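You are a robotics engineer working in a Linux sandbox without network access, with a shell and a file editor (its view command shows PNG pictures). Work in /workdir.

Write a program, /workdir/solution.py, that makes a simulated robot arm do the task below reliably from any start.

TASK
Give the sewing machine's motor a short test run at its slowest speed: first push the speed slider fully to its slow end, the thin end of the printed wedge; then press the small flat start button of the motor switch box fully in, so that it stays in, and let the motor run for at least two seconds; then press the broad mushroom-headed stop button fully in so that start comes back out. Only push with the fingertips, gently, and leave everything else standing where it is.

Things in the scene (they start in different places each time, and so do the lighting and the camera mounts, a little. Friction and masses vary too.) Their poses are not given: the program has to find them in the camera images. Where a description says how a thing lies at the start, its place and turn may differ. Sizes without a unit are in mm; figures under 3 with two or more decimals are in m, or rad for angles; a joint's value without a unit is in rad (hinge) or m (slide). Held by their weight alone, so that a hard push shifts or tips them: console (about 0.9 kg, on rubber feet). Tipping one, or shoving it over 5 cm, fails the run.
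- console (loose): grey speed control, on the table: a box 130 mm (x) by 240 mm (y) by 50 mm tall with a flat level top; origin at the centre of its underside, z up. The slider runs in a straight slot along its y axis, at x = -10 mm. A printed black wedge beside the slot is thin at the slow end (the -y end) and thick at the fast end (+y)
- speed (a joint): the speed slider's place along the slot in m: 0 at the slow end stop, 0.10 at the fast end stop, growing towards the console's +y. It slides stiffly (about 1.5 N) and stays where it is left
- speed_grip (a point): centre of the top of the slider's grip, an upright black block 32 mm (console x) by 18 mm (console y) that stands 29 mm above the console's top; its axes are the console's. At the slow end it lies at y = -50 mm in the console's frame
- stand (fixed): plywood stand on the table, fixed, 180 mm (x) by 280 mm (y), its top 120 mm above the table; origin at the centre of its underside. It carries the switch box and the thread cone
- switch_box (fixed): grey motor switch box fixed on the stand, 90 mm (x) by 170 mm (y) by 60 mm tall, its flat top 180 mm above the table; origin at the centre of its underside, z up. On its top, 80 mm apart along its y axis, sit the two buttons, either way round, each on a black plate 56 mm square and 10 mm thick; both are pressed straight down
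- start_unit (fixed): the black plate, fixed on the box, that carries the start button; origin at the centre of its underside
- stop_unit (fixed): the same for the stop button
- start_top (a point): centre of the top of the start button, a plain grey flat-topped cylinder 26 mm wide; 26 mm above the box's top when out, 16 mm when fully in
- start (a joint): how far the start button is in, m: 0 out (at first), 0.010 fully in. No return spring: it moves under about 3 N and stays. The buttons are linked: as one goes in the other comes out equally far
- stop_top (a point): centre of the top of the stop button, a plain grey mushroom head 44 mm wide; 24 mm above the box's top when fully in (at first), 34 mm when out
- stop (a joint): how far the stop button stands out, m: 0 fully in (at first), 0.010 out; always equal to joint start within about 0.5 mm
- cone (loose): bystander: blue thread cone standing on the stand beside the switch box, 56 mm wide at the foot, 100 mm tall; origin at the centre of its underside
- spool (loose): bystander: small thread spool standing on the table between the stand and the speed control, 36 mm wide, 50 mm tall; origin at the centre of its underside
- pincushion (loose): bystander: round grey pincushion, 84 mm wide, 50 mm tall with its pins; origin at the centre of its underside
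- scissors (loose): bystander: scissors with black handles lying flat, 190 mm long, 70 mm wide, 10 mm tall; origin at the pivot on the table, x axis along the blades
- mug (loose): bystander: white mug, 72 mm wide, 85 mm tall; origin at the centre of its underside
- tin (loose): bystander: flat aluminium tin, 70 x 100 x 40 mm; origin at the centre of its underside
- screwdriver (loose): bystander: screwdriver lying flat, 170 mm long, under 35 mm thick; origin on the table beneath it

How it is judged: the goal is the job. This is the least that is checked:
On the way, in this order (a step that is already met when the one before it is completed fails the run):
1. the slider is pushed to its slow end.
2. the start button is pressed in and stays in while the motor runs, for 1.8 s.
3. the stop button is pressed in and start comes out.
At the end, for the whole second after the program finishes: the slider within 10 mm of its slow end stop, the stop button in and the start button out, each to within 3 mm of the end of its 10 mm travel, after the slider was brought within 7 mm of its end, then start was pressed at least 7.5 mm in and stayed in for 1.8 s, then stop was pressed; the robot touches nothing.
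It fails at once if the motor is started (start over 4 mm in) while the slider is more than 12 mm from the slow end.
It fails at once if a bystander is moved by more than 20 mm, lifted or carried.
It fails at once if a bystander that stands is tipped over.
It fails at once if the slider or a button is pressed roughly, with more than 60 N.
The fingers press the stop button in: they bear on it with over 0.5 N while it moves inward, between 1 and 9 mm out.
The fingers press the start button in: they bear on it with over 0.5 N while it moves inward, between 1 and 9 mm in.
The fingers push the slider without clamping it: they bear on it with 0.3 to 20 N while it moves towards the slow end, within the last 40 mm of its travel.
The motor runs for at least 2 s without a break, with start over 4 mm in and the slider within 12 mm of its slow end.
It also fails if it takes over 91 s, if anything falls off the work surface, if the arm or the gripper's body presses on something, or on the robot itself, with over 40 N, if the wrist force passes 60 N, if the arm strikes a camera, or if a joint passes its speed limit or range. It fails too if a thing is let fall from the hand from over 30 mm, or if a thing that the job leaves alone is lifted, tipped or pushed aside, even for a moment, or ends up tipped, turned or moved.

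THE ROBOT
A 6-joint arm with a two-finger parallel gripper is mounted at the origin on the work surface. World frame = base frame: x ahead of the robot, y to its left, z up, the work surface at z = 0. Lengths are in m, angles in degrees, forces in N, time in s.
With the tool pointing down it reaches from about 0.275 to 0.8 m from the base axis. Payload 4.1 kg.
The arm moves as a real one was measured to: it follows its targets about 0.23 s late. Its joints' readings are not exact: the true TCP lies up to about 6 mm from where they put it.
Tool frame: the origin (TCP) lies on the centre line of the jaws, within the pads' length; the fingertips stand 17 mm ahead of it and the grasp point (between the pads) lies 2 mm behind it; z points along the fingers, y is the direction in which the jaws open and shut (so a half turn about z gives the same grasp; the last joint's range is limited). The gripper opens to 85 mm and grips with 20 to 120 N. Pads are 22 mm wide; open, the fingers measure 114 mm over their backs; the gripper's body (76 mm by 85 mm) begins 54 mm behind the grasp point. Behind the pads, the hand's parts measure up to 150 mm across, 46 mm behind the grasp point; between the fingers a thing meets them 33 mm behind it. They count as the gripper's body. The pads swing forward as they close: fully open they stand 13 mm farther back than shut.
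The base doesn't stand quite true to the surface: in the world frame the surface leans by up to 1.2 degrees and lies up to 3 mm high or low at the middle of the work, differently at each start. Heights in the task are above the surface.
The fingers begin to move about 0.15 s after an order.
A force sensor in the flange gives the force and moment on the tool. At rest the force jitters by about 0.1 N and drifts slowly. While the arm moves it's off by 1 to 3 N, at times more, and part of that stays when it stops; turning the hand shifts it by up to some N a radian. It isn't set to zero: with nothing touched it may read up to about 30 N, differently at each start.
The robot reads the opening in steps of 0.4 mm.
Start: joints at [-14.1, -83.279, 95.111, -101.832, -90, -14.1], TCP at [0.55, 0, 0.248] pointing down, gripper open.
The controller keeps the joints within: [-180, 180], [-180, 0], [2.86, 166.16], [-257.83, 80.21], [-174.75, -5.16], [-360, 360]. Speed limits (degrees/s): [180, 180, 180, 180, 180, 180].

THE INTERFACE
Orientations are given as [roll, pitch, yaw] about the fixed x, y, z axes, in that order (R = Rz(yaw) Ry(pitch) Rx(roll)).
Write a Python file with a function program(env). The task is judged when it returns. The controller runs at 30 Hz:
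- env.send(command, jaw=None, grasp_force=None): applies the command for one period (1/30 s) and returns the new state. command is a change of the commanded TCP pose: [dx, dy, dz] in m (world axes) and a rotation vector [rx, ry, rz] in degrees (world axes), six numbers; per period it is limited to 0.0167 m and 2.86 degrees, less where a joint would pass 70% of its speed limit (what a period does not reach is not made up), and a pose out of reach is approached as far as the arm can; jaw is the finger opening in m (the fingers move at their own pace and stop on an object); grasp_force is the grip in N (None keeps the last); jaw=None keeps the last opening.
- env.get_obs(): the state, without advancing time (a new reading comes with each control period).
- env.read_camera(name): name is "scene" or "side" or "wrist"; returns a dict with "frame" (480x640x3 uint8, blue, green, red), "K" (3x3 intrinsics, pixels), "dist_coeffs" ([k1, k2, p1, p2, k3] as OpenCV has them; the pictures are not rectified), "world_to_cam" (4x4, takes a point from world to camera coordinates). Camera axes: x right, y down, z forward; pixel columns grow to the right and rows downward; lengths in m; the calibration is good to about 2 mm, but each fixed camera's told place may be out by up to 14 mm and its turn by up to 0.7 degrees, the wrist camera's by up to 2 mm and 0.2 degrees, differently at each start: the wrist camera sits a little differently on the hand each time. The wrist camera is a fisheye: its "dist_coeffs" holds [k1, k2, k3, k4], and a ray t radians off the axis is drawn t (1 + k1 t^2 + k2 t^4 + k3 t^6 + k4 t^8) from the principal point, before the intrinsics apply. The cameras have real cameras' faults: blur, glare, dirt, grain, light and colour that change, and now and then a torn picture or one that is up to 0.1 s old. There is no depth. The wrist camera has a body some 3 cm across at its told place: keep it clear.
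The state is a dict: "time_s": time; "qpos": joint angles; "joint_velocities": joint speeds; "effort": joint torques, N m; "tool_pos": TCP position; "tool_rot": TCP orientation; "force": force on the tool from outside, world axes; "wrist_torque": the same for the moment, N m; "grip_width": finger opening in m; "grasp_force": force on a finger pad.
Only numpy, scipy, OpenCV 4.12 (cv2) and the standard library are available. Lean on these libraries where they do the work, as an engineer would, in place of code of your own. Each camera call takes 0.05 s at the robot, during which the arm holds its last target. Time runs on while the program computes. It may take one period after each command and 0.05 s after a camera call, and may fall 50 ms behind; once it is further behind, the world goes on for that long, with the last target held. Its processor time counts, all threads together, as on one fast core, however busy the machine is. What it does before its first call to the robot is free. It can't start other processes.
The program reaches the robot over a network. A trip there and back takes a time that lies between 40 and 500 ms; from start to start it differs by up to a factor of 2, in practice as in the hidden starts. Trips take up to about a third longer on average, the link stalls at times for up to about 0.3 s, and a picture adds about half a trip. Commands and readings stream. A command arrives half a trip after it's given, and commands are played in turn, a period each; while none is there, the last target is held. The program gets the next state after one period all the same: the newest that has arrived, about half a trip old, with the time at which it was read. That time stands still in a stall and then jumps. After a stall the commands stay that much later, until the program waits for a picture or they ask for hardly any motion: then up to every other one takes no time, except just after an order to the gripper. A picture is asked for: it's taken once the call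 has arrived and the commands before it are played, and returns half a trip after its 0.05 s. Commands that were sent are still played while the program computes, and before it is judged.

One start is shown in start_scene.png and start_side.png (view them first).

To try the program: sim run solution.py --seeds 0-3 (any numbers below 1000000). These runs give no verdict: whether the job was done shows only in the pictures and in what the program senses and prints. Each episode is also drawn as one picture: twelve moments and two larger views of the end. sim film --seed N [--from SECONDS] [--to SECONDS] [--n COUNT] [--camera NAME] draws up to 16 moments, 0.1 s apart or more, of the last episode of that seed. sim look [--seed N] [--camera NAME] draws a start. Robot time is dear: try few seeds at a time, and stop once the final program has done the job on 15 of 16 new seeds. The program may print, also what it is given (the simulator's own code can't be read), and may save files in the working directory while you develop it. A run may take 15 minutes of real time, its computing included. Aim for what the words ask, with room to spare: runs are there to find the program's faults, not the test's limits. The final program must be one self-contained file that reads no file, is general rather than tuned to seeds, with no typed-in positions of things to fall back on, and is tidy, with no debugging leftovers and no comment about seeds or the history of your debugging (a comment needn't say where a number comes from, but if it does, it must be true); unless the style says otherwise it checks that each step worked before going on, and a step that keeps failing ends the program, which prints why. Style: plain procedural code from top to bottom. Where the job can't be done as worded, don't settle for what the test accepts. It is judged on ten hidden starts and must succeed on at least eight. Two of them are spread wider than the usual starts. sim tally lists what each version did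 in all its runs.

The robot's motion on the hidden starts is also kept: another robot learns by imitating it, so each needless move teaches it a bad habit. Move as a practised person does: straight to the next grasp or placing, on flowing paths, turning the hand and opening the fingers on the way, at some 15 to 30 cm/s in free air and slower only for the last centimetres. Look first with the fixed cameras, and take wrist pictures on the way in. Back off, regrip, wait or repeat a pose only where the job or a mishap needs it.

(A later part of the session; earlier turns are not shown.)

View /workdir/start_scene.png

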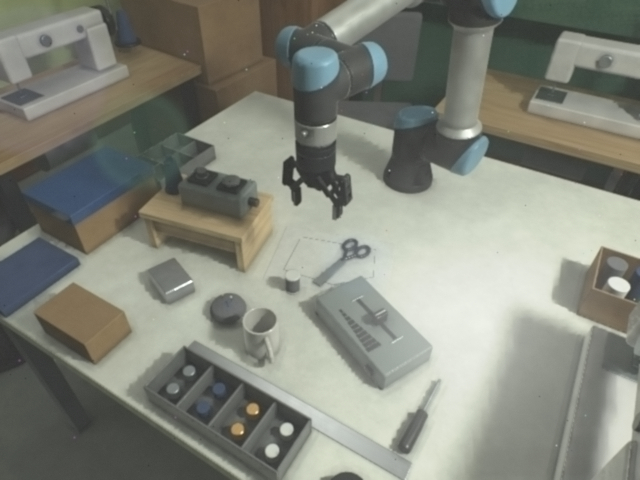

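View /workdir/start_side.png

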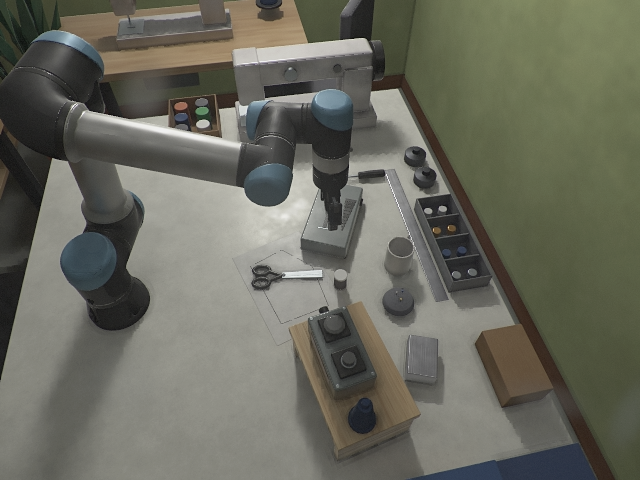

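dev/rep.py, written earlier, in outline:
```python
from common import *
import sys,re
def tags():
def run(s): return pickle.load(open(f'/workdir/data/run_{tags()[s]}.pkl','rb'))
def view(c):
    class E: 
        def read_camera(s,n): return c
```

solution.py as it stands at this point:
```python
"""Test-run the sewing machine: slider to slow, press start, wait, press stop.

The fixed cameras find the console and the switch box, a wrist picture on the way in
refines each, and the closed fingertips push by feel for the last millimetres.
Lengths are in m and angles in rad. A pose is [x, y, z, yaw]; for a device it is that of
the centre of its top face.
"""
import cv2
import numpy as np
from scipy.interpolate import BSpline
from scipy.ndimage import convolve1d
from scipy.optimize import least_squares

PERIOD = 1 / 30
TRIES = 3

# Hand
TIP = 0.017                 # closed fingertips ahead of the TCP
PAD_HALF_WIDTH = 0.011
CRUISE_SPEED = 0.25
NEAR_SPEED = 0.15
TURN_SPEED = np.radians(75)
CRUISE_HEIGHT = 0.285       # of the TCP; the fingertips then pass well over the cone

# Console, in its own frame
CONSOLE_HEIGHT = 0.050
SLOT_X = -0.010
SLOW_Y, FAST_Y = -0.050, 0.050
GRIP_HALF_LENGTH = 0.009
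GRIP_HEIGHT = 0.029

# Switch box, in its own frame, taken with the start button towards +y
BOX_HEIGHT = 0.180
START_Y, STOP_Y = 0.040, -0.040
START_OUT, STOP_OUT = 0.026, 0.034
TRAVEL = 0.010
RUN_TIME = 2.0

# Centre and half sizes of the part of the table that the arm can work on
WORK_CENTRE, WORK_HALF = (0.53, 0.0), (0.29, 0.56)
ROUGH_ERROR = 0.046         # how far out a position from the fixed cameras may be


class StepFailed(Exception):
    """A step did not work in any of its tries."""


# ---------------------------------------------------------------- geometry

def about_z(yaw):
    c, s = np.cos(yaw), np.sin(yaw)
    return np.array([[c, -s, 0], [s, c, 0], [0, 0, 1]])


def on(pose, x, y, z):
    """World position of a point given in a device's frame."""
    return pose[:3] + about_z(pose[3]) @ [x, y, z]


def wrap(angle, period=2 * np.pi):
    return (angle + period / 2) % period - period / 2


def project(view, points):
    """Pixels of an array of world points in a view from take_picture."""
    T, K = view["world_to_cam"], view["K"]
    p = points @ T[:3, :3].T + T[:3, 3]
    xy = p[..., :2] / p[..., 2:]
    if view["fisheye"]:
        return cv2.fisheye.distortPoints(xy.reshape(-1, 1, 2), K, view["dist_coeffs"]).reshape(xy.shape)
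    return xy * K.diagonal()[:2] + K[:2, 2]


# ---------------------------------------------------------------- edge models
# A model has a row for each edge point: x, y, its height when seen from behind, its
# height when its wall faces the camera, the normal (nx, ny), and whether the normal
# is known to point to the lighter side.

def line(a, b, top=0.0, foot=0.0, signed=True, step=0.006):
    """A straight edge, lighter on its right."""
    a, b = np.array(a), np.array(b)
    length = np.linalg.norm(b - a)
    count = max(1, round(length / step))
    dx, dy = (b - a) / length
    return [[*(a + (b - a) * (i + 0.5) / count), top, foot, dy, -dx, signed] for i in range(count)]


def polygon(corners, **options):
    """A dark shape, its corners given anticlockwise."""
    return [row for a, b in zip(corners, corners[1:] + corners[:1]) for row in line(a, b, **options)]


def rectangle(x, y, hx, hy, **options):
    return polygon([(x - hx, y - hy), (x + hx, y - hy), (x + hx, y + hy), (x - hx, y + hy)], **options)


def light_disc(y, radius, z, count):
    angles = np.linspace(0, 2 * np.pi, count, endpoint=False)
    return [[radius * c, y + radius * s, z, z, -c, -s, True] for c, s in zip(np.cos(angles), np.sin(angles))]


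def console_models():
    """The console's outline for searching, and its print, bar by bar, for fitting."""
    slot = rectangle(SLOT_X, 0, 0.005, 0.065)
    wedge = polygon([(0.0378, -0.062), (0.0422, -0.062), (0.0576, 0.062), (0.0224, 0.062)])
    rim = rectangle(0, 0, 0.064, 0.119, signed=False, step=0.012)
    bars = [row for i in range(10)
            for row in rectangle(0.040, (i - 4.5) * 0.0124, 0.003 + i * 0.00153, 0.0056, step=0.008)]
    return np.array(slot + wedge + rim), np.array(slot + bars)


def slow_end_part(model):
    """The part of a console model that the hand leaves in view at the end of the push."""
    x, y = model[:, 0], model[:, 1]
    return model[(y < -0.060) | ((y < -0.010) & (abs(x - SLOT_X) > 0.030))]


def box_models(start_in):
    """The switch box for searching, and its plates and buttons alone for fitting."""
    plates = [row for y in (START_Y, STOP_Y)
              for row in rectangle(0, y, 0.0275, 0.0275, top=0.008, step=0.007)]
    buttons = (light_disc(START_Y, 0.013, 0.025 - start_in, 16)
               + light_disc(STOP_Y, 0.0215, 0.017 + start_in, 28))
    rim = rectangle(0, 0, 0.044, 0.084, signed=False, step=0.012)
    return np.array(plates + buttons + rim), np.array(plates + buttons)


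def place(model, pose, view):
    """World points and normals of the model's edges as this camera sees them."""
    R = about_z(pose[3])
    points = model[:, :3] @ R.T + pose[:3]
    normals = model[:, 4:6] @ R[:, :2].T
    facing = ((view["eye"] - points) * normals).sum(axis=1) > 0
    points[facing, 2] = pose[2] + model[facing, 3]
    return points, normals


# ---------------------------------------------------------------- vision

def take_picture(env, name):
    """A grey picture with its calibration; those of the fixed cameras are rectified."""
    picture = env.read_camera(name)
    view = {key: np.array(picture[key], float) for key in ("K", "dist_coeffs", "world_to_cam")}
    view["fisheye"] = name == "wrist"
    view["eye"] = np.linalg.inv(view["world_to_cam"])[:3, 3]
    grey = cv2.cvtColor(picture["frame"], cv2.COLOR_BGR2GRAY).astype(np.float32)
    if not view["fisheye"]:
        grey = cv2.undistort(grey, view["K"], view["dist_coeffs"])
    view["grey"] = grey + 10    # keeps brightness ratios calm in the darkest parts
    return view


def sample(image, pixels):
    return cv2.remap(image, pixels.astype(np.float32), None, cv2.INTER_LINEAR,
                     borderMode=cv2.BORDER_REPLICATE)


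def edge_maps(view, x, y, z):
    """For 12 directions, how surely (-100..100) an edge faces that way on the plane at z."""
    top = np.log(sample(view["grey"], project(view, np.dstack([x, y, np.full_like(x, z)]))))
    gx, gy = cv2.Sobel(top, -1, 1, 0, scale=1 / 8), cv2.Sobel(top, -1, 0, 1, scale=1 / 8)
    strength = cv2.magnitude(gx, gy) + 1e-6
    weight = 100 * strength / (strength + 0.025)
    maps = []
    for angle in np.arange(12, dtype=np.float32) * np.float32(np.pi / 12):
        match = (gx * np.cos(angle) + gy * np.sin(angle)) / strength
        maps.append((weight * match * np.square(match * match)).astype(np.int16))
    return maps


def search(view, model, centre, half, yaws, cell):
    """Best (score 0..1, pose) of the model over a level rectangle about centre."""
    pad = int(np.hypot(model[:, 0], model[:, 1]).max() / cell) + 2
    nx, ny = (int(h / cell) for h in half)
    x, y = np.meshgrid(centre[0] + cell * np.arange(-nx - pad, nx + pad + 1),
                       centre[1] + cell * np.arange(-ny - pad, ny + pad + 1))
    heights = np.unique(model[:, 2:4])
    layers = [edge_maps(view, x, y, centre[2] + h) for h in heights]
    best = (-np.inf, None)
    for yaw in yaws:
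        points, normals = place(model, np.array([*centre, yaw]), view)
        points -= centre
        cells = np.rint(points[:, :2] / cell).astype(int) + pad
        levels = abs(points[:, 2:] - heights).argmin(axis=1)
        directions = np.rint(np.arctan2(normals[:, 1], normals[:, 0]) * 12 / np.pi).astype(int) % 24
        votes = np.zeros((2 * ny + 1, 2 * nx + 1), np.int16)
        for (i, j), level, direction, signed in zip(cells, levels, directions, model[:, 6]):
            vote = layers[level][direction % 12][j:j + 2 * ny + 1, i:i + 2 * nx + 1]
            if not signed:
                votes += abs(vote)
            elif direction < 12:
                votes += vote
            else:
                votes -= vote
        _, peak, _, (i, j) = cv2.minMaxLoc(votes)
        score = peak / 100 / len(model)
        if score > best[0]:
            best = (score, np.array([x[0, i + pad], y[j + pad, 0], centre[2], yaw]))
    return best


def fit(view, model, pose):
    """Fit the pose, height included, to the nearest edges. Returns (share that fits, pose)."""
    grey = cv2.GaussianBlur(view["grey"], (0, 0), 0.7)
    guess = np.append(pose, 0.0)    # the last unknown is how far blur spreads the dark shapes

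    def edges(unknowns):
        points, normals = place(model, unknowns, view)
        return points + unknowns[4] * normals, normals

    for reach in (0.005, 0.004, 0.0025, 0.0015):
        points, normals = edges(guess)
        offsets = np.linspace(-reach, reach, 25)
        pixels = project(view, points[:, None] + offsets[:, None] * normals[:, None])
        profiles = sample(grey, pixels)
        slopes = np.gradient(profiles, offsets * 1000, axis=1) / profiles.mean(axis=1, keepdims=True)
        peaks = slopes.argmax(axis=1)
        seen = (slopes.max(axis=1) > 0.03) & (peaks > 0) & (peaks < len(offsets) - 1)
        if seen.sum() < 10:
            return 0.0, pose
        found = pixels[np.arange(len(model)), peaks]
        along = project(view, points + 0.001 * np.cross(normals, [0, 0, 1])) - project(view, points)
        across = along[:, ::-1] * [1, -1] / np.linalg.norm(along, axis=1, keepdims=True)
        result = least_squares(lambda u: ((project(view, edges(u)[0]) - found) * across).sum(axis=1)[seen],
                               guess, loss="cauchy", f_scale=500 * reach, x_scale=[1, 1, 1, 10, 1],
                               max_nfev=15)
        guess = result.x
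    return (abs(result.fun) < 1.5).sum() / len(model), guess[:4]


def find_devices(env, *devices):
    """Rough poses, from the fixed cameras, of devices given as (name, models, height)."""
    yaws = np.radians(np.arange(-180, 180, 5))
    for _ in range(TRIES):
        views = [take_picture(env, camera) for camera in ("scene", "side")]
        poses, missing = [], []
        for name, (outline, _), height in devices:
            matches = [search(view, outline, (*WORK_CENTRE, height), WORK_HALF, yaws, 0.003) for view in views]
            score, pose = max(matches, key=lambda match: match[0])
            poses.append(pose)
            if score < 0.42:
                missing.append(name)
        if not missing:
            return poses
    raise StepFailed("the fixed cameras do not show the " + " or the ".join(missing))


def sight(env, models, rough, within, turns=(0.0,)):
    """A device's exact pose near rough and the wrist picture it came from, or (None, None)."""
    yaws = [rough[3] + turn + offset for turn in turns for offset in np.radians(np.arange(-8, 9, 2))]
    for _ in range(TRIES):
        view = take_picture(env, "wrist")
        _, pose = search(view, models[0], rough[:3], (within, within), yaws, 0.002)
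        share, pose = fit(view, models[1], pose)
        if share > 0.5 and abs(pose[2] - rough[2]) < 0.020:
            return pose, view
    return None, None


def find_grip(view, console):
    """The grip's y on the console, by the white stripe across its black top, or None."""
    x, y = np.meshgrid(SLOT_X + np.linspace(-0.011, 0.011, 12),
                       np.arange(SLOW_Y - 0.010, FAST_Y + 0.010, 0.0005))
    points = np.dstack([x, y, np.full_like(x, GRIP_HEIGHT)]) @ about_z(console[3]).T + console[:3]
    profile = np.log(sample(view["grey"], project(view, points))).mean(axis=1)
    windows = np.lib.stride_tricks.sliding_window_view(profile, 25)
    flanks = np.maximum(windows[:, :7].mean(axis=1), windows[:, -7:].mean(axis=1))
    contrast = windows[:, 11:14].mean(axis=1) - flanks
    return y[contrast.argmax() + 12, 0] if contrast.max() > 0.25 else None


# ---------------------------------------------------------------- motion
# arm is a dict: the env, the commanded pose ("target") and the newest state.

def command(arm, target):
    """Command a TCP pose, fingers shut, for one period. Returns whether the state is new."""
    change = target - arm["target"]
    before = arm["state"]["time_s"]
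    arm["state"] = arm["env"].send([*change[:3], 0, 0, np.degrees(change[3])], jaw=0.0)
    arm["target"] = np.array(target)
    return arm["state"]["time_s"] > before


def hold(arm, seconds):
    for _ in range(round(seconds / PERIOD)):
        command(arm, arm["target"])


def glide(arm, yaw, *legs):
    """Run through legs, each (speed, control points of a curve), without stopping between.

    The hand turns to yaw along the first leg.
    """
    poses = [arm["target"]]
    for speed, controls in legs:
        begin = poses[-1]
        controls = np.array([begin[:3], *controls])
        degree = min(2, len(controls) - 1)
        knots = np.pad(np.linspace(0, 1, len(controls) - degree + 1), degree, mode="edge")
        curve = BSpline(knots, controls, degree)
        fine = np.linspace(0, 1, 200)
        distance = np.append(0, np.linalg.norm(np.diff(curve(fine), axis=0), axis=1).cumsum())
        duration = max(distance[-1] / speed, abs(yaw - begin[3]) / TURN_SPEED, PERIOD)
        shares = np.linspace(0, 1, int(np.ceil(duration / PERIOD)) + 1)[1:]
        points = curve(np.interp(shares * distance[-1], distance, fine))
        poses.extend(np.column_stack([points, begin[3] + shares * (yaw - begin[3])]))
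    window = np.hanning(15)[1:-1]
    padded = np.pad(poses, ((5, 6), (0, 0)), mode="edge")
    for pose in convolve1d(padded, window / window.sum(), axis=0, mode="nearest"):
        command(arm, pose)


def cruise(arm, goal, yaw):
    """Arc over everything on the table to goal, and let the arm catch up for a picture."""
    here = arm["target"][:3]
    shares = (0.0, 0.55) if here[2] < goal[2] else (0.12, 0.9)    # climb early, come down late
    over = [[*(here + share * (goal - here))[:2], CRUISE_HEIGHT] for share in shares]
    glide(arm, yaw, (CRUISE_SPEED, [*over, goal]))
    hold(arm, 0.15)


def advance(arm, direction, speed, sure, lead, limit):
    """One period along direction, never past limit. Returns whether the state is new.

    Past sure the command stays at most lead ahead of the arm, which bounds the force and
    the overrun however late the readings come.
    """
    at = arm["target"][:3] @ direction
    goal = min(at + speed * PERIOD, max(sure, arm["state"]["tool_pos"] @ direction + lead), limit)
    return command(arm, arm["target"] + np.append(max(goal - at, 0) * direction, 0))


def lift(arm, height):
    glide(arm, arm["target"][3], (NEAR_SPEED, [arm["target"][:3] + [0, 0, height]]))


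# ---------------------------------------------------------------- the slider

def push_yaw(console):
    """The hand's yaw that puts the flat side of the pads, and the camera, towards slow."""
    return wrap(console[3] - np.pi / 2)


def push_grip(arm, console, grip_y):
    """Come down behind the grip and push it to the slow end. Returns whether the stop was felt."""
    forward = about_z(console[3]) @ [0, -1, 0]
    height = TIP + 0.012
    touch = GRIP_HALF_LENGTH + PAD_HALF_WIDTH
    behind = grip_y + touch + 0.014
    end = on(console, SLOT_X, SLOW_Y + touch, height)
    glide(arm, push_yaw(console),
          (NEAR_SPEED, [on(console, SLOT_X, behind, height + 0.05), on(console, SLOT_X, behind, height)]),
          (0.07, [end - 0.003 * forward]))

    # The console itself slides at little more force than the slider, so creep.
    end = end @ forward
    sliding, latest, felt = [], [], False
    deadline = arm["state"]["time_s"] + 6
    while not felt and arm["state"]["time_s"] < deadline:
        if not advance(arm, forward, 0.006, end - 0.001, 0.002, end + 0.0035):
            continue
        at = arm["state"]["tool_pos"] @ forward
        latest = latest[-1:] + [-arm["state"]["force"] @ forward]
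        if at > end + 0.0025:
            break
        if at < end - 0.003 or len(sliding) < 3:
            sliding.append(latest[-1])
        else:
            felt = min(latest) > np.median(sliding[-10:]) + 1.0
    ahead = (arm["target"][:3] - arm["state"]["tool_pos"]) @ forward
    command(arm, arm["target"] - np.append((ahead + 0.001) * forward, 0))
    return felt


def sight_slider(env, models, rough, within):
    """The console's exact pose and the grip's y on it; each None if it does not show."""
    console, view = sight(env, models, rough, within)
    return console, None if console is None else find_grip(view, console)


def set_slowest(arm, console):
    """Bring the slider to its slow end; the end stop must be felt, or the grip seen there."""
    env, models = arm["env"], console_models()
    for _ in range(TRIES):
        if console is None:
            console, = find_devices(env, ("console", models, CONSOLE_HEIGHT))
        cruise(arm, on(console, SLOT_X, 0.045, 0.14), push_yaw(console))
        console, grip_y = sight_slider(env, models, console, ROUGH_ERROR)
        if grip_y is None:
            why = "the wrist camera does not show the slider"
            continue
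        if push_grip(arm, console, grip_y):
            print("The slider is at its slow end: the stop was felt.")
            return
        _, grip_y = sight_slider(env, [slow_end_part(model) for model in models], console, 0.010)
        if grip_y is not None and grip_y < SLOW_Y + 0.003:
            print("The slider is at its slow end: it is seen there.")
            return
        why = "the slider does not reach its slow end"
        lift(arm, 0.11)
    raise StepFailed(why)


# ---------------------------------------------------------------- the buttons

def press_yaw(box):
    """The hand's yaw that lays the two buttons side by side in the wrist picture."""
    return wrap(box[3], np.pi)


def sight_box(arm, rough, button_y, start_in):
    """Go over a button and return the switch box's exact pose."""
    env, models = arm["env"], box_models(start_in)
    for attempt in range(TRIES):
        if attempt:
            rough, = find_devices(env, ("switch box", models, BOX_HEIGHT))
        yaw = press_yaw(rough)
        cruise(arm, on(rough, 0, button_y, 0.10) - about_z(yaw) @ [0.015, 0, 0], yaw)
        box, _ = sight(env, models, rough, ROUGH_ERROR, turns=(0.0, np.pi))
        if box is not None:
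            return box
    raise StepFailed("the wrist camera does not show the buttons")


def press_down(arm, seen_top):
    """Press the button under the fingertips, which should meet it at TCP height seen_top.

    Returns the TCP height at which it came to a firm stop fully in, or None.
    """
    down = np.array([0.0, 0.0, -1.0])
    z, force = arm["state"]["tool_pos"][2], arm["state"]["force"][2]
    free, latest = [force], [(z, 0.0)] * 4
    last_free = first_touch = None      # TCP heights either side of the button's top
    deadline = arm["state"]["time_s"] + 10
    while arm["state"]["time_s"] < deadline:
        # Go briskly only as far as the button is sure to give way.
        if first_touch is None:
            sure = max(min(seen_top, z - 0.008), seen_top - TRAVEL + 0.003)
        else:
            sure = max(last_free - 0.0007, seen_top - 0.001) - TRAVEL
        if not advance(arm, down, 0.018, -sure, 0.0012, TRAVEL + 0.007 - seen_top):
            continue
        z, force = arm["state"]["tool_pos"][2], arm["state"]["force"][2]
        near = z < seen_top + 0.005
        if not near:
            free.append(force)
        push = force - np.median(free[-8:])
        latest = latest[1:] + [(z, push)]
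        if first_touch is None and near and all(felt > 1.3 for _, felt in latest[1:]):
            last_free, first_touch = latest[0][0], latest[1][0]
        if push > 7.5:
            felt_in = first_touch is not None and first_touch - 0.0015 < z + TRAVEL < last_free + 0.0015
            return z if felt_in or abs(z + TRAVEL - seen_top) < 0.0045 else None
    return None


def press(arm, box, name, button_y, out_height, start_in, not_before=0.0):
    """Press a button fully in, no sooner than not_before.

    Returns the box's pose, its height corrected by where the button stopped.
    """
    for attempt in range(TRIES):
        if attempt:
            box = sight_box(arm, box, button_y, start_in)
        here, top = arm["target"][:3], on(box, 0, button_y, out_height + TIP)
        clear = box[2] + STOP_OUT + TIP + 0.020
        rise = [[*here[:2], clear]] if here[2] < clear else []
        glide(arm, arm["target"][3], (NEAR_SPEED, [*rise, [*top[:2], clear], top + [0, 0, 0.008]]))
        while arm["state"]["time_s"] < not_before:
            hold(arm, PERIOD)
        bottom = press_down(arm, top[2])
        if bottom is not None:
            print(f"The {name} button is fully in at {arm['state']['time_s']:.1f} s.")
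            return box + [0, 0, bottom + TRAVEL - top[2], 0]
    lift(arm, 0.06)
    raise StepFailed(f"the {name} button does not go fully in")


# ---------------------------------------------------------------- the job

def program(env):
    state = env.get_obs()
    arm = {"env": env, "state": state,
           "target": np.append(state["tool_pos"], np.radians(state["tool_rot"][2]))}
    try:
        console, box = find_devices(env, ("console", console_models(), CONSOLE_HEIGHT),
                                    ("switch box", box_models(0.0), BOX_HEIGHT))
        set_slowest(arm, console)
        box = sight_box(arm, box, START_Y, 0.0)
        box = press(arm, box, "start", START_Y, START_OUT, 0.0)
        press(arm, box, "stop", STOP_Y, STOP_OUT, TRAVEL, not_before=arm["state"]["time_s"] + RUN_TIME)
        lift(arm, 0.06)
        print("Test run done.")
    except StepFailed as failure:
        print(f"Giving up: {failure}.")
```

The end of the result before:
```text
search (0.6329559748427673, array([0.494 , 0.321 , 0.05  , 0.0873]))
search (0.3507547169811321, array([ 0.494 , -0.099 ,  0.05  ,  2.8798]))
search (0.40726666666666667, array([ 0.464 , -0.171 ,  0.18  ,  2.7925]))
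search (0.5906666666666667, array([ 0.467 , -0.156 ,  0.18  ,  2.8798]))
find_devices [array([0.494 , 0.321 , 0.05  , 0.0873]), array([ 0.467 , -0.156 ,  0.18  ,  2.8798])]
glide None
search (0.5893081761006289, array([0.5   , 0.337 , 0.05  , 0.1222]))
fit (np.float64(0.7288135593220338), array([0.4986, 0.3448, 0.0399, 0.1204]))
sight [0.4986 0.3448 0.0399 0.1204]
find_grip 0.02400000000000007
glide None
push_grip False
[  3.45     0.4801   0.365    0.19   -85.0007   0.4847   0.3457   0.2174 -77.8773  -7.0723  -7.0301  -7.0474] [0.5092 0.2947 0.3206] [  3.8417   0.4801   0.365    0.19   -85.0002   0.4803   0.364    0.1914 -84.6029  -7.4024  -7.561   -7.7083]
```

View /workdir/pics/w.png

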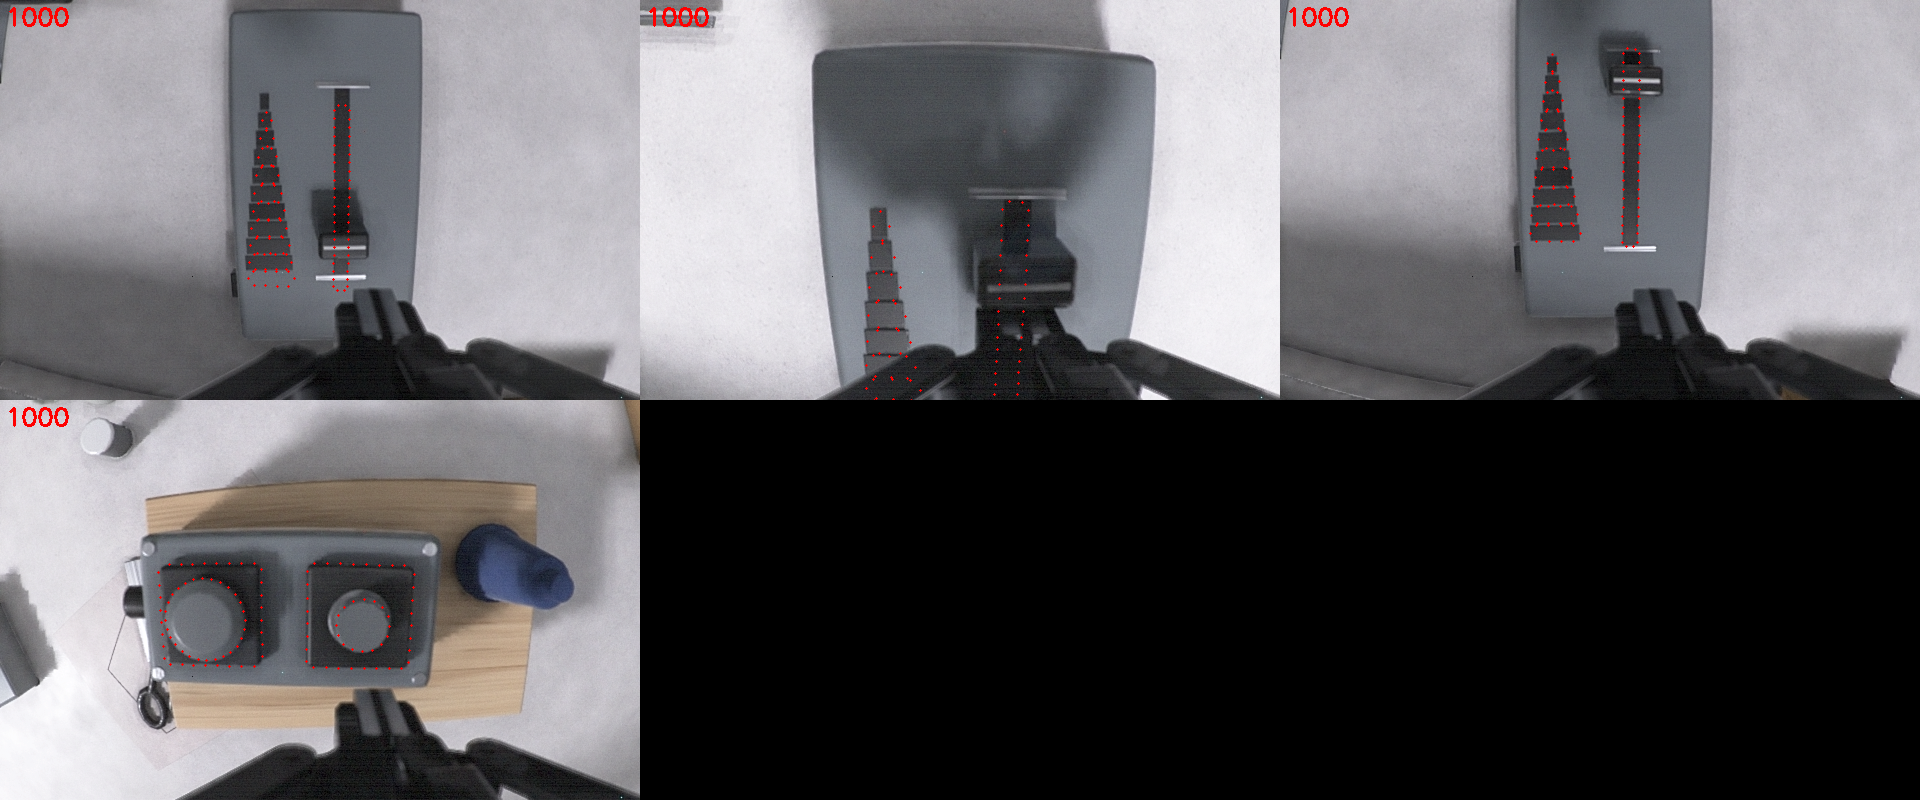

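```bash
cd /workdir; python3 - <<'E'
s=open('solution.py').read()
def rep(a,b):
    global s
    assert s.count(a)==1,a
    s=s.replace(a,b)
rep('''        share, pose = fit(view, models[1], pose)
''','''        # The wedge's bars repeat, so a single fit can settle one bar out.
        starts = [np.append(on(pose, 0, shift, 0), pose[3]) for shift in (0.0, -0.007, 0.007)]
        share, pose = max((fit(view, models[1], start) for start in starts), key=lambda match: match[0])
''')
rep("hold(arm, 0.15)","hold(arm, 0.25)")
open('solution.py','w').write(s)
E
cd dev; python3 - <<'E'
from rep import *
rng=np.random.default_rng(0)
np.set_printoptions(precision=1)
for s in sorted(tags()):
    log,pics,ev=run(s); l='%4d'%s
    for k,e in enumerate(ev):
        if e[0]!='sight': continue
        c=pics[e[2]][1]
        class C:
            def read_camera(_,n): return c
        low=np.linalg.inv(c['world_to_cam'])[2,3]<.25
        if e[3][2]>.1: m,w,t,n=S.box_models(0),.046,(0,np.pi),'box'
        elif low: m,w,t,n=[S.slow_end_part(x) for x in S.console_models()],.01,(0,),'end'
        else: m,w,t,n=S.console_models(),.046,(0,),'con'
        sp=[.005,.005,.004,.02] if low else [.025,.025,.013,.08]
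        R=[S.sight(C(),m,e[3]+rng.uniform(-1,1,4)*sp,w,t) for _ in range(10)]
        P=np.array([r[0] for r in R if r[0] is not None]); P[:,3]=S.wrap(P[:,3]-e[3][3])
        l+=' | %s %d %s'%(n,len(P),np.ptp(P,axis=0)*[1e3,1e3,1e3,57])
        if n!='box': g=[S.find_grip(v,p) for p,v in R if p is not None]; l+=' g %.1f..%.1f'%(min(g)*1e3,max(g)*1e3)
    print(l)
E
```

```text
   0 | con 10 [0.1 0.1 0.6 0.1] g 8.0..8.0 | end 10 [0.1 0.2 0.4 0.2] g -51.5..-51.0 | box 10 [0.1 0.1 0.2 0.1]
   1 | con 10 [0.1 0.1 0.4 0.1] g 23.5..23.5 | end 10 [0.2 0.3 0.8 0.2] g -51.0..-50.5 | box 10 [0.1 0.2 0.2 0.1]
   2 | con 10 [0.1 0.1 0.6 0.1] g 24.0..24.0 | end 10 [0.2 0.1 0.2 0.2] g -51.0..-51.0 | box 10 [0.6 0.4 1.4 0.2]
   3 | con 10 [0.1 0.1 0.3 0.1] g 43.0..43.5 | end 10 [0.2 0.1 0.4 0.1] g -51.5..-51.5 | box 10 [0.1 0.2 0.6 0.1]
   4 | con 10 [0.  0.1 0.4 0.1] g 8.0..8.0 | end 10 [0.1 0.2 0.7 0.2] g -50.5..-50.5 | con 10 [0.1 0.2 0.8 0.1] g -50.0..-49.5 | end 10 [0.1 0.1 0.3 0.2] g -50.5..-50.0 | box 10 [0.1 0.1 0.5 0.1]
   5 | con 10 [0.1 0.2 0.5 0.1] g 22.5..23.0 | end 10 [ 3.8 12.1  3.2  0.8] g -51.5..-48.0 | box 10 [0.1 0.1 0.2 0.1]
Traceback (most recent call last):
  File "<stdin>", line 19, in <module>
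TypeError: '>' not supported between instances of 'float' and 'NoneType'
```

```bash
cd /workdir/dev; cat > st.py <<'E'
from rep import *
rng=np.random.default_rng(0)
np.set_printoptions(precision=1)
for s in sorted(tags()):
    log,pics,ev=run(s); l='%4d'%s
    for k,e in enumerate(ev):
        if e[0]!='sight': continue
        c=pics[e[2]][1]
        class C:
            def read_camera(_,n): return c
        low=np.linalg.inv(c['world_to_cam'])[2,3]<.25
        if e[3][2]>.1: m,w,t,n=S.box_models(0),.046,(0,np.pi),'box'
        elif low: m,w,t,n=[S.slow_end_part(x) for x in S.console_models()],.01,(0,),'end'
        else: m,w,t,n=S.console_models(),.046,(0,),'con'
        sp=[.005,.005,.004,.02] if low else [.025,.025,.013,.08]
        R=[S.sight(C(),m,e[3]+rng.uniform(-1,1,4)*sp,w,t) for _ in range(10)]
        P=np.array([r[0] for r in R if r[0] is not None]); P[:,3]=S.wrap(P[:,3]-e[3][3])
        l+=' | %s %d %s'%(n,len(P),np.ptp(P,axis=0)*[1e3,1e3,1e3,57])
        if n!='box': g=[S.find_grip(v,p) or 9 for p,v in R if p is not None]; l+=' g %.1f..%.1f'%(min(g)*1e3,max(g)*1e3)
    print(l)
E
python3 st.py | tail -12; python3 - <<'E'
from rep import *
for s in (5,6,8,9):
    log,pics,ev=run(s); e=[e for e in ev if e[0]=='sight'][1]; v=view(pics[e[2]][1]); m=S.slow_end_part(S.console_models()[1])
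    for sh in (-.012,-.006,0,.006,.012):
        q,p=S.fit(v,m,np.append(S.on(e[3],0,sh,0),e[3][3])); print(s,len(m),sh,'%.2f'%q,(p-e[3])*1000)
E
```

```text
   4 | con 10 [0.  0.1 0.4 0.1] g 8.0..8.0 | end 10 [0.1 0.2 0.7 0.2] g -50.5..-50.5 | con 10 [0.1 0.2 0.8 0.1] g -50.0..-49.5 | end 10 [0.1 0.1 0.3 0.2] g -50.5..-50.0 | box 10 [0.1 0.1 0.5 0.1]
   5 | con 10 [0.1 0.2 0.5 0.1] g 22.5..23.0 | end 10 [ 3.8 12.1  3.2  0.8] g -51.5..-48.0 | box 10 [0.1 0.1 0.2 0.1]
   6 | con 10 [0.  0.2 0.4 0.1] g -1.5..-1.0 | end 10 [ 6.  22.8 18.1  2.1] g -50.5..9000.0 | box 10 [0.2 0.1 0.6 0.2]
   7 | con 10 [0.1 0.1 0.6 0.1] g 0.0..0.0 | end 10 [0.1 0.2 0.6 0.2] g -51.0..-51.0 | box 10 [0.1 0.2 0.4 0.1]
   8 | con 10 [0.1 0.2 0.8 0.1] g 37.0..37.5 | end 10 [0.3 0.2 0.9 0.3] g -51.5..-51.0 | box 10 [0.4 0.1 0.9 0.3]
   9 | con 10 [0.1 0.2 0.6 0.1] g 13.5..13.5 | end 10 [0.2 0.2 0.5 0.2] g -51.0..-51.0 | box 10 [0.1 0.1 0.2 0.1]
  10 | con 10 [0.1 0.1 0.4 0.1] g 27.5..27.5 | end 10 [0.3 0.4 1.9 0.6] g -50.5..-50.0 | box 10 [0.1 0.1 0.6 0.1]
  12 | con 10 [0.1 0.1 0.4 0.1] g 28.5..28.5 | box 10 [0.1 0.1 0.4 0.1]
  13 | con 10 [0.1 0.1 0.5 0.1] g 36.5..36.5 | box 10 [0.1 0.1 0.3 0.1]
  14 | con 10 [0.1 0.2 0.5 0.1] g 31.5..31.5 | box 10 [0.1 0.1 0.5 0.1]
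  15 | con 10 [0.1 0.2 0.6 0.1] g -3.5..-3.5 | box 10 [0.1 0.2 0.3 0.1]
1000 | con 10 [0.1 0.2 0.6 0.1] g 36.0..36.0 | end 10 [ 0.5 13.2  1.9  0.8] g -42.5..9000.0 | con 10 [0.1 0.1 0.6 0.1] g -41.5..-41.0 | box 10 [ 7.6  1.5 20.1  0.2]
5 26 -0.012 0.58 [ -2.8007  -7.1711  -3.8377 -51.6965]
5 26 -0.006 0.46 [  4.5555  -3.2922 -22.6596 -33.8178]
5 26 0 0.85 [ 0.0226  0.0668 -0.0631 -0.4778]
5 26 0.006 0.81 [-0.0358  0.0753 -0.0093  0.7094]
5 26 0.012 0.88 [  3.5565  11.8308   3.3364 -12.9593]
6 26 -0.012 0.54 [ -6.7417 -12.9461   0.2681  25.8829]
6 26 -0.006 0.81 [ -1.0829  -1.1991   0.3771 -11.8633]
6 26 0 0.69 [ -1.4088  -1.1268   1.7196 -15.3353]
6 26 0.006 0.58 [-3.6269  1.5616 12.461   5.1656]
6 26 0.012 0.77 [  1.7586  13.3097  -0.0141 -26.1711]
8 26 -0.012 0.58 [ -3.1277 -11.2417  -4.2891   4.7641]
8 26 -0.006 0.81 [  0.8576   1.8476  -5.0255 -11.877 ]
8 26 0 0.77 [  0.7875   1.7223  -4.453  -14.957 ]
8 26 0.006 0.65 [  4.0218  14.3386  -3.5114 -37.7546]
8 26 0.012 0.73 [  3.8622  14.2999  -3.6785 -35.4044]
9 26 -0.012 0.62 [  4.6502 -10.7037   1.6126 -34.9307]
9 26 -0.006 0.81 [-1.525   0.0571 -1.4326  4.6059]
9 26 0 0.81 [-1.4749  0.1621 -1.7345  4.5608]
9 26 0.006 0.77 [ -2.66    14.2844  -2.823  -18.2248]
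9 26 0.012 0.62 [-2.7726 16.4292 -7.6728 -6.3246]
```

```bash
cd /workdir/dev; python3 - <<'E'
from rep import *
np.set_printoptions(precision=1)
log,pics,ev=run(1000); e=[e for e in ev if e[0]=='sight'][-1]; v=view(pics[e[2]][1]); m=S.box_models(0); b=e[3]
for dz in (-.015,-.012,-.008,0,.008,.012,.015):
    sc,p=S.search(v,m[0],b[:3]+[0,0,dz],(.046,.046),b[3]+np.radians(np.arange(-8,9,2)),.002)
    print(dz,'%.2f'%sc,(p-b)*1000,[('%.2f'%q,round((r[2]-b[2])*1000,1)) for q,r in (S.fit(v,m[1],np.append(S.on(p,0,sh,0),p[3])) for sh in (0,-.007,.007))])
im=cv2.resize(cv2.normalize(v['frame'][120:310,130:450],None,0,255,cv2.NORM_MINMAX),None,fx=4,fy=4,interpolation=cv2.INTER_CUBIC)
for u in S.project(v,S.place(m[1],b,v)[0]): cv2.circle(im,tuple(((u-[130,120]+.375)*4).astype(int)),2,(0,0,255),-1)
cv2.imwrite('../pics/r.png',im)
E
```

View /workdir/pics/r.png

```text
-0.015 0.48 [ -4.    4.  -15.  -34.9] [('0.70', np.float64(-0.3)), ('0.61', np.float64(-16.0)), ('0.60', np.float64(-5.6))]
-0.012 0.50 [  0.    4.  -12.   34.9] [('0.74', np.float64(-0.2)), ('0.53', np.float64(-8.2)), ('0.74', np.float64(-0.3))]
-0.008 0.54 [ 0.  2. -8.  0.] [('0.75', np.float64(-0.4)), ('0.50', np.float64(6.1)), ('0.64', np.float64(-1.7))]
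0 0.60 [0. 0. 0. 0.] [('0.76', np.float64(-0.3)), ('0.53', np.float64(11.8)), ('0.58', np.float64(10.3))]
0.008 0.50 [2. 0. 8. 0.] [('0.74', np.float64(-0.6)), ('0.50', np.float64(11.9)), ('0.74', np.float64(-0.1))]
0.012 0.48 [ 2.  -4.  12.  34.9] [('0.78', np.float64(-0.4)), ('0.57', np.float64(18.4)), ('0.56', np.float64(17.9))]
0.015 0.43 [ 4. -4. 15.  0.] [('0.71', np.float64(0.0)), ('0.57', np.float64(19.1)), ('0.54', np.float64(18.4))]
```

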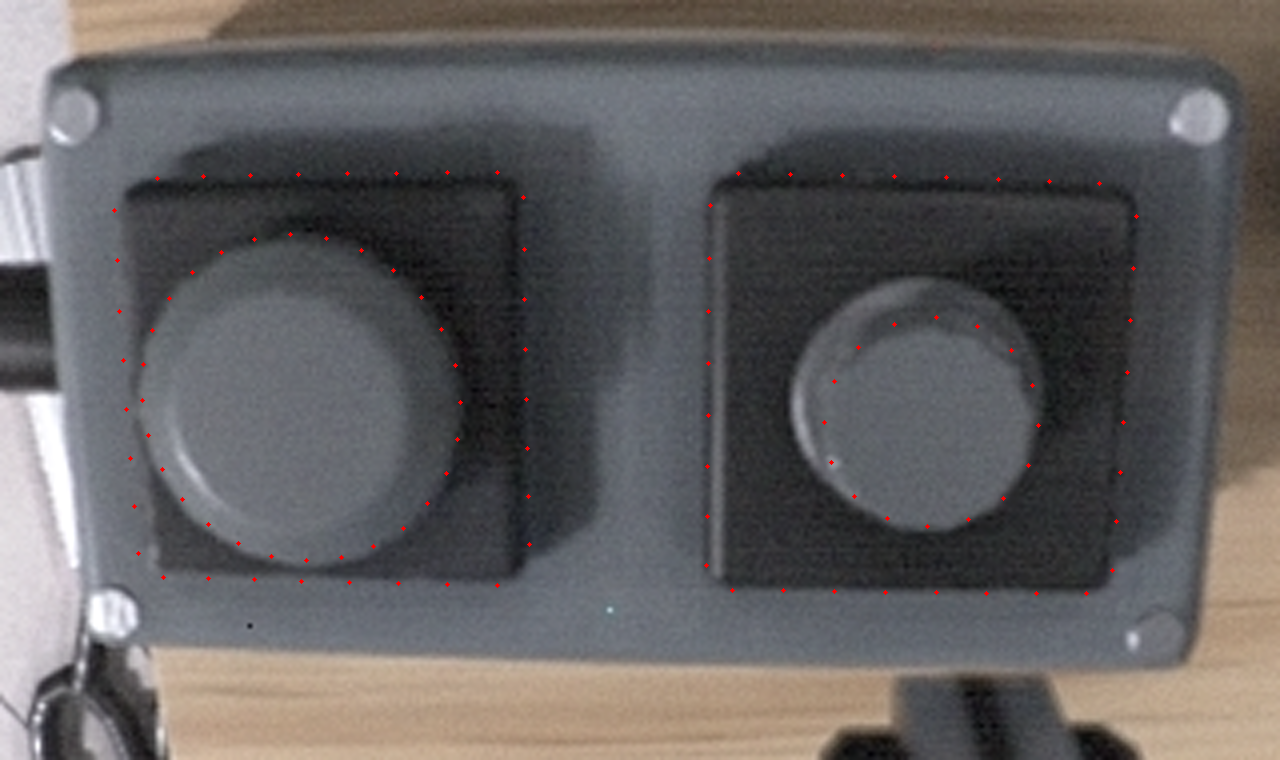

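```bash
cd /workdir; python3 - <<'E'
s=open('solution.py').read()
def rep(a,b):
    global s
    assert s.count(a)==1,a
    s=s.replace(a,b)
def between(a,b,new):
    global s
    i=s.index(a); j=s.index(b,i); s=s[:i]+new+s[j:]
between("def sight(","def find_grip(",'''def sight(env, models, rough, turns=(0.0,)):
    """A device's exact pose near rough and the wrist picture it came from, or (None, None)."""
    outline, detail = models
    yaws = [rough[3] + turn + offset for turn in turns for offset in np.radians(np.arange(-8, 9, 2))]
    for _ in range(TRIES):
        view = take_picture(env, "wrist")
        # The table leans, and a fit begun at the wrong height can settle on the wrong edges.
        starts = [search(view, outline, rough[:3] + [0, 0, rise], ROUGH_ERROR, yaws, 0.002)[1]
                  for rise in (-0.008, 0.0, 0.008)]
        share, pose = max((fit(view, detail, start) for start in starts), key=lambda match: match[0])
        if share > 0.5 and abs(pose[2] - rough[2]) < 0.020:
            return pose, view
    return None, None


''')
rep("ROUGH_ERROR = 0.046         # how far out a position from the fixed cameras may be","ROUGH_ERROR = (0.046, 0.046)    # how far out, in x and y, the fixed cameras may be")
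between("def slow_end_part(","def box_models(","")
between("def sight_slider(","def set_slowest(",'''def seen_at_slow(env, outline, console):
    """Whether the wrist camera shows the grip at the slow end, with the fingers behind it."""
    x, y = outline[:, 0], outline[:, 1]
    in_view = outline[(y < -0.060) | ((y < -0.010) & (abs(x - SLOT_X) > 0.030))]
    view = take_picture(env, "wrist")
    score, console = search(view, in_view, console[:3], (0.015, 0.015),
                            console[3] + np.radians([-2, 0, 2]), 0.001)
    grip_y = find_grip(view, console)
    return score > 0.4 and grip_y is not None and grip_y < SLOW_Y + 0.003


''')
rep('''        console, grip_y = sight_slider(env, models, console, ROUGH_ERROR)
''','''        console, view = sight(env, models, console)
        grip_y = None if console is None else find_grip(view, console)
''')
rep('''        _, grip_y = sight_slider(env, [slow_end_part(model) for model in models], console, 0.010)
        if grip_y is not None and grip_y < SLOW_Y + 0.003:
''','''        if seen_at_slow(env, models[0], console):
''')
rep("rough, ROUGH_ERROR, turns","rough, turns")
open('solution.py','w').write(s)
E
cd dev; cat > st.py <<'E'
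from rep import *
import time
rng=np.random.default_rng(0)
np.set_printoptions(precision=1)
for s in sorted(tags()):
    log,pics,ev=run(s); l='%4d'%s
    for k,e in enumerate(ev):
        if e[0]!='sight': continue
        c=pics[e[2]][1]
        class C:
            def read_camera(_,n): return c
        if np.linalg.inv(c['world_to_cam'])[2,3]<.25:
            o=S.console_models()[0]; x,y=o[:,0],o[:,1]; iv=o[(y<-.06)|((y<-.01)&(abs(x+.01)>.03))]; v=view(c)
            Q=[con+rng.uniform(-1,1,4)*[.004,.006,.002,.015] for _ in range(10)]
            R=[S.search(v,iv,q[:3],(.015,.015),q[3]+np.radians([-2,0,2]),.001) for q in Q]; g=[S.find_grip(v,p) or 9 for _,p in R]
            l+=' | end ok %d sc %.2f g %.1f..%.1f'%(sum(S.seen_at_slow(C(),o,q) for q in Q),min(r[0] for r in R),min(g)*1e3,max(g)*1e3); continue
        if e[3][2]>.1: m,t,n=S.box_models(0),(0,np.pi),'box'
        else: m,t,n=S.console_models(),(0,),'con'
        t0=time.process_time()
        R=[S.sight(C(),m,e[3]+rng.uniform(-1,1,4)*[.025,.025,.014,.08],t) for _ in range(20)]
        P=np.array([r[0] for r in R if r[0] is not None]); con=np.median(P,0); P[:,3]=S.wrap(P[:,3]-e[3][3])
        l+=' | %s %d %s %.2fs'%(n,len(P),np.ptp(P,axis=0)*[1e3,1e3,1e3,57],(time.process_time()-t0)/20)
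    print(l)
E
python3 st.py
```

```text
   0 | con 20 [0.1 0.1 0.6 0.1] 0.08s | end ok 10 sc 0.52 g -53.5..-51.0 | box 20 [0.1 0.2 0.6 0.1] 0.10s
   1 | con 20 [0.1 0.1 0.5 0.1] 0.10s | end ok 10 sc 0.64 g -52.0..-50.0 | box 20 [0.1 0.1 0.5 0.1] 0.13s
   2 | con 20 [0.1 0.1 0.6 0.1] 0.06s | end ok 10 sc 0.61 g -53.0..-50.0 | box 20 [0.8 0.4 1.5 0.1] 0.13s
   3 | con 20 [0.1 0.1 0.5 0.1] 0.08s | end ok 10 sc 0.58 g -53.0..-51.0 | box 20 [0.2 0.1 0.7 0.2] 0.13s
   4 | con 20 [0.1 0.1 0.6 0.1] 0.06s | end ok 10 sc 0.70 g -51.5..-49.0 | con 20 [0.1 0.2 0.8 0.1] 0.07s | end ok 10 sc 0.67 g -51.0..-48.5 | box 20 [0.1 0.1 0.4 0.2] 0.11s
   5 | con 20 [0.1 0.1 0.6 0.1] 0.07s | end ok 10 sc 0.63 g -52.5..-50.0 | box 20 [0.1 0.1 0.4 0.1] 0.10s
   6 | con 20 [0.1 0.1 0.8 0.1] 0.06s | end ok 10 sc 0.64 g -51.0..-49.5 | box 20 [0.2 0.1 0.5 0.2] 0.10s
   7 | con 20 [0.1 0.2 1.  0.1] 0.07s | end ok 10 sc 0.58 g -51.5..-49.5 | box 20 [0.1 0.2 0.6 0.1] 0.09s
   8 | con 20 [0.1 0.3 0.8 0.1] 0.07s | end ok 10 sc 0.68 g -51.5..-48.5 | box 20 [  7.    1.4  24.8 178.7] 0.11s
   9 | con 20 [0.1 0.2 0.7 0.1] 0.07s | end ok 10 sc 0.64 g -51.0..-49.0 | box 20 [0.1 0.1 0.3 0.1] 0.08s
  10 | con 20 [0.1 0.1 0.6 0.1] 0.06s | end ok 10 sc 0.61 g -51.5..-49.5 | box 20 [0.1 0.1 0.4 0.1] 0.09s
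  12 | con 20 [0.1 0.1 0.6 0.2] 0.06s | box 20 [0.1 0.1 0.4 0.1] 0.09s
  13 | con 20 [0.1 0.2 0.8 0.1] 0.06s | box 20 [0.1 0.1 0.3 0.1] 0.09s
  14 | con 20 [0.1 0.2 0.7 0.1] 0.06s | box 20 [0.1 0.1 0.3 0.1] 0.08s
  15 | con 20 [0.1 0.2 0.5 0.1] 0.06s | box 20 [0.1 0.2 0.4 0.2] 0.09s
1000 | con 20 [0.1 0.2 1.  0.1] 0.06s | end ok 0 sc 0.68 g -42.5..-39.0 | con 20 [0.1 0.2 0.7 0.1] 0.06s | box 20 [0.2 0.3 0.8 0.1] 0.09s
```

```bash
cd /workdir/dev; python3 - <<'E'
from rep import *
np.set_printoptions(precision=1)
log,pics,ev=run(8); e=[e for e in ev if e[0]=='sight'][-1]; v=view(pics[e[2]][1]); m=S.box_models(0); b=e[3]
for dz in (-.02,-.015,-.008,0,.008,.015,.02):
  for t in (0,np.pi):
    sc,p=S.search(v,m[0],b[:3]+[0,0,dz],(.046,.046),b[3]+t+np.radians(np.arange(-8,9,2)),.002)
    q,r=S.fit(v,m[1],p); print(dz,round(t),'%.2f %.2f'%(sc,q),(r-b)[:3]*1000)
q,b=S.fit(v,m[1],b)
im=cv2.resize(cv2.normalize(v['frame'][160:350,110:430],None,0,255,cv2.NORM_MINMAX),None,fx=4,fy=4,interpolation=cv2.INTER_CUBIC)
for u in S.project(v,S.place(m[1],b,v)[0]): cv2.circle(im,tuple(((u-[110,160]+.375)*4).astype(int)),2,(0,0,255),-1)
cv2.imwrite('../pics/r.png',im)
E
```

View /workdir/pics/r.png

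```text
-0.02 0 0.33 0.62 [ 1.5 -0.7  2.4]
-0.02 3 0.35 0.67 [ -6.8  -1.4 -23.6]
-0.015 0 0.39 0.64 [ 0.3 -0.1  1.3]
-0.015 3 0.35 0.63 [ -6.8  -1.4 -23.2]
-0.008 0 0.51 0.61 [ 0.1 -0.1  0.9]
-0.008 3 0.40 0.63 [ -6.8  -1.4 -23.2]
0 0 0.58 0.60 [ 0.  -0.   0.9]
0 3 0.43 0.52 [ 6.  -7.4 14.2]
0.008 0 0.52 0.59 [-0.  -0.   0.9]
0.008 3 0.43 0.52 [ 6.2 -7.5 14.7]
0.015 0 0.45 0.61 [ 0.1 -0.   1. ]
0.015 3 0.39 0.37 [ 8.9 -3.9 20.4]
0.02 0 0.43 0.60 [ 0.1 -0.1  1. ]
0.02 3 0.42 0.44 [12.1 -4.2 22.9]
```

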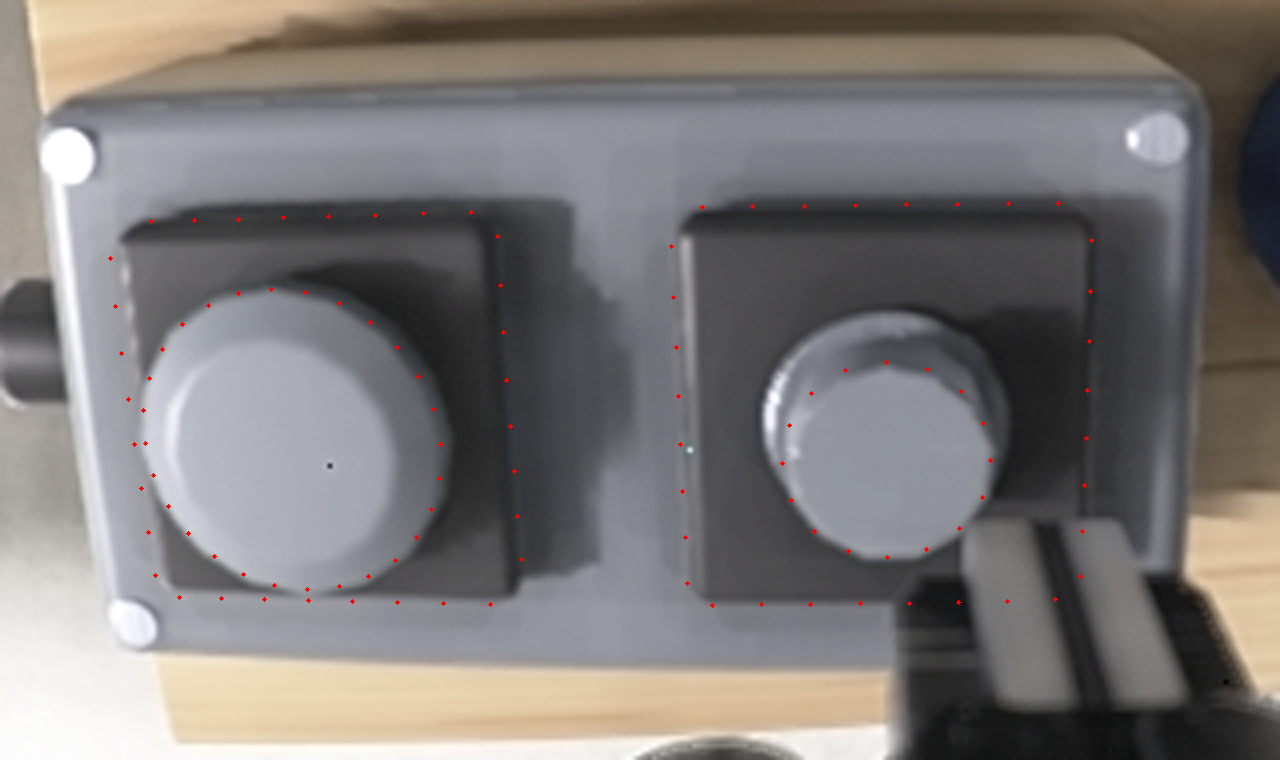

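```bash
cd /workdir; python3 - <<'E'
s=open('solution.py').read()
a='''        starts = [search(view, outline, rough[:3] + [0, 0, rise], ROUGH_ERROR, yaws, 0.002)[1]
                  for rise in (-0.008, 0.0, 0.008)]
        share, pose = max((fit(view, detail, start) for start in starts), key=lambda match: match[0])
'''
b='''        matches = [search(view, outline, rough[:3] + [0, 0, rise], ROUGH_ERROR, yaws, 0.002)
                   for rise in (-0.012, -0.006, 0.0, 0.006, 0.012)]
        _, pose = max(matches, key=lambda match: match[0])
        share, pose = fit(view, detail, pose)
'''
assert a in s; open('solution.py','w').write(s.replace(a,b))
E
cd dev; sed -i 's/range(20)/range(40)/; s/t0)\/20/t0)\/40/' st.py; python3 st.py
```

```text
   0 | con 40 [0.1 0.2 0.8 0.1] 0.05s | end ok 10 sc 0.53 g -53.0..-50.5 | box 40 [0.1 0.1 0.7 0.1] 0.09s
   1 | con 40 [0.1 0.2 0.7 0.1] 0.05s | end ok 10 sc 0.59 g -52.5..-50.0 | box 40 [0.1 0.2 0.4 0.2] 0.09s
   2 | con 40 [0.1 0.2 0.7 0.1] 0.05s | end ok 10 sc 0.61 g -52.5..-50.5 | box 40 [0.4 0.2 0.8 0.2] 0.09s
   3 | con 40 [0.1 0.2 0.6 0.1] 0.05s | end ok 10 sc 0.60 g -54.0..-51.0 | box 40 [0.2 0.2 0.9 0.2] 0.09s
   4 | con 40 [0.1 0.2 0.6 0.1] 0.05s | end ok 10 sc 0.72 g -51.5..-49.5 | con 40 [0.1 0.3 1.  0.2] 0.05s | end ok 10 sc 0.68 g -51.5..-49.5 | box 40 [0.2 0.1 0.4 0.1] 0.10s
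   5 | con 40 [0.1 0.2 0.8 0.1] 0.05s | end ok 10 sc 0.64 g -52.0..-50.0 | box 40 [0.1 0.1 0.4 0.2] 0.09s
   6 | con 40 [0.1 0.2 0.8 0.2] 0.05s | end ok 10 sc 0.67 g -51.5..-49.5 | box 40 [0.2 0.2 0.7 0.2] 0.10s
   7 | con 40 [0.1 0.2 0.9 0.1] 0.05s | end ok 10 sc 0.61 g -52.0..-50.0 | box 40 [0.2 0.3 0.6 0.1] 0.11s
   8 | con 40 [0.1 0.4 0.9 0.2] 0.05s | end ok 10 sc 0.67 g -51.5..-49.5 | box 40 [0.5 0.2 0.7 0.4] 0.10s
   9 | con 40 [0.1 0.3 0.9 0.1] 0.05s | end ok 10 sc 0.66 g -51.5..-49.0 | box 40 [0.1 0.1 0.4 0.1] 0.09s
  10 | con 40 [0.1 0.2 1.  0.1] 0.05s | end ok 10 sc 0.62 g -52.0..-49.5 | box 40 [0.2 0.1 0.7 0.2] 0.09s
  12 | con 40 [0.1 0.2 0.6 0.2] 0.05s | box 40 [0.1 0.1 0.5 0.1] 0.10s
  13 | con 40 [0.1 0.2 0.8 0.1] 0.05s | box 40 [0.1 0.1 0.4 0.1] 0.09s
  14 | con 40 [0.1 0.2 0.8 0.2] 0.05s | box 40 [0.2 0.1 0.5 0.1] 0.09s
  15 | con 40 [0.1 0.2 1.  0.1] 0.06s | box 40 [0.2 0.2 0.4 0.2] 0.09s
1000 | con 40 [0.1 0.2 0.8 0.1] 0.05s | end ok 0 sc 0.67 g -42.0..-39.5 | con 40 [0.1 0.3 1.  0.1] 0.05s | box 40 [0.2 0.5 1.3 0.1] 0.09s
```

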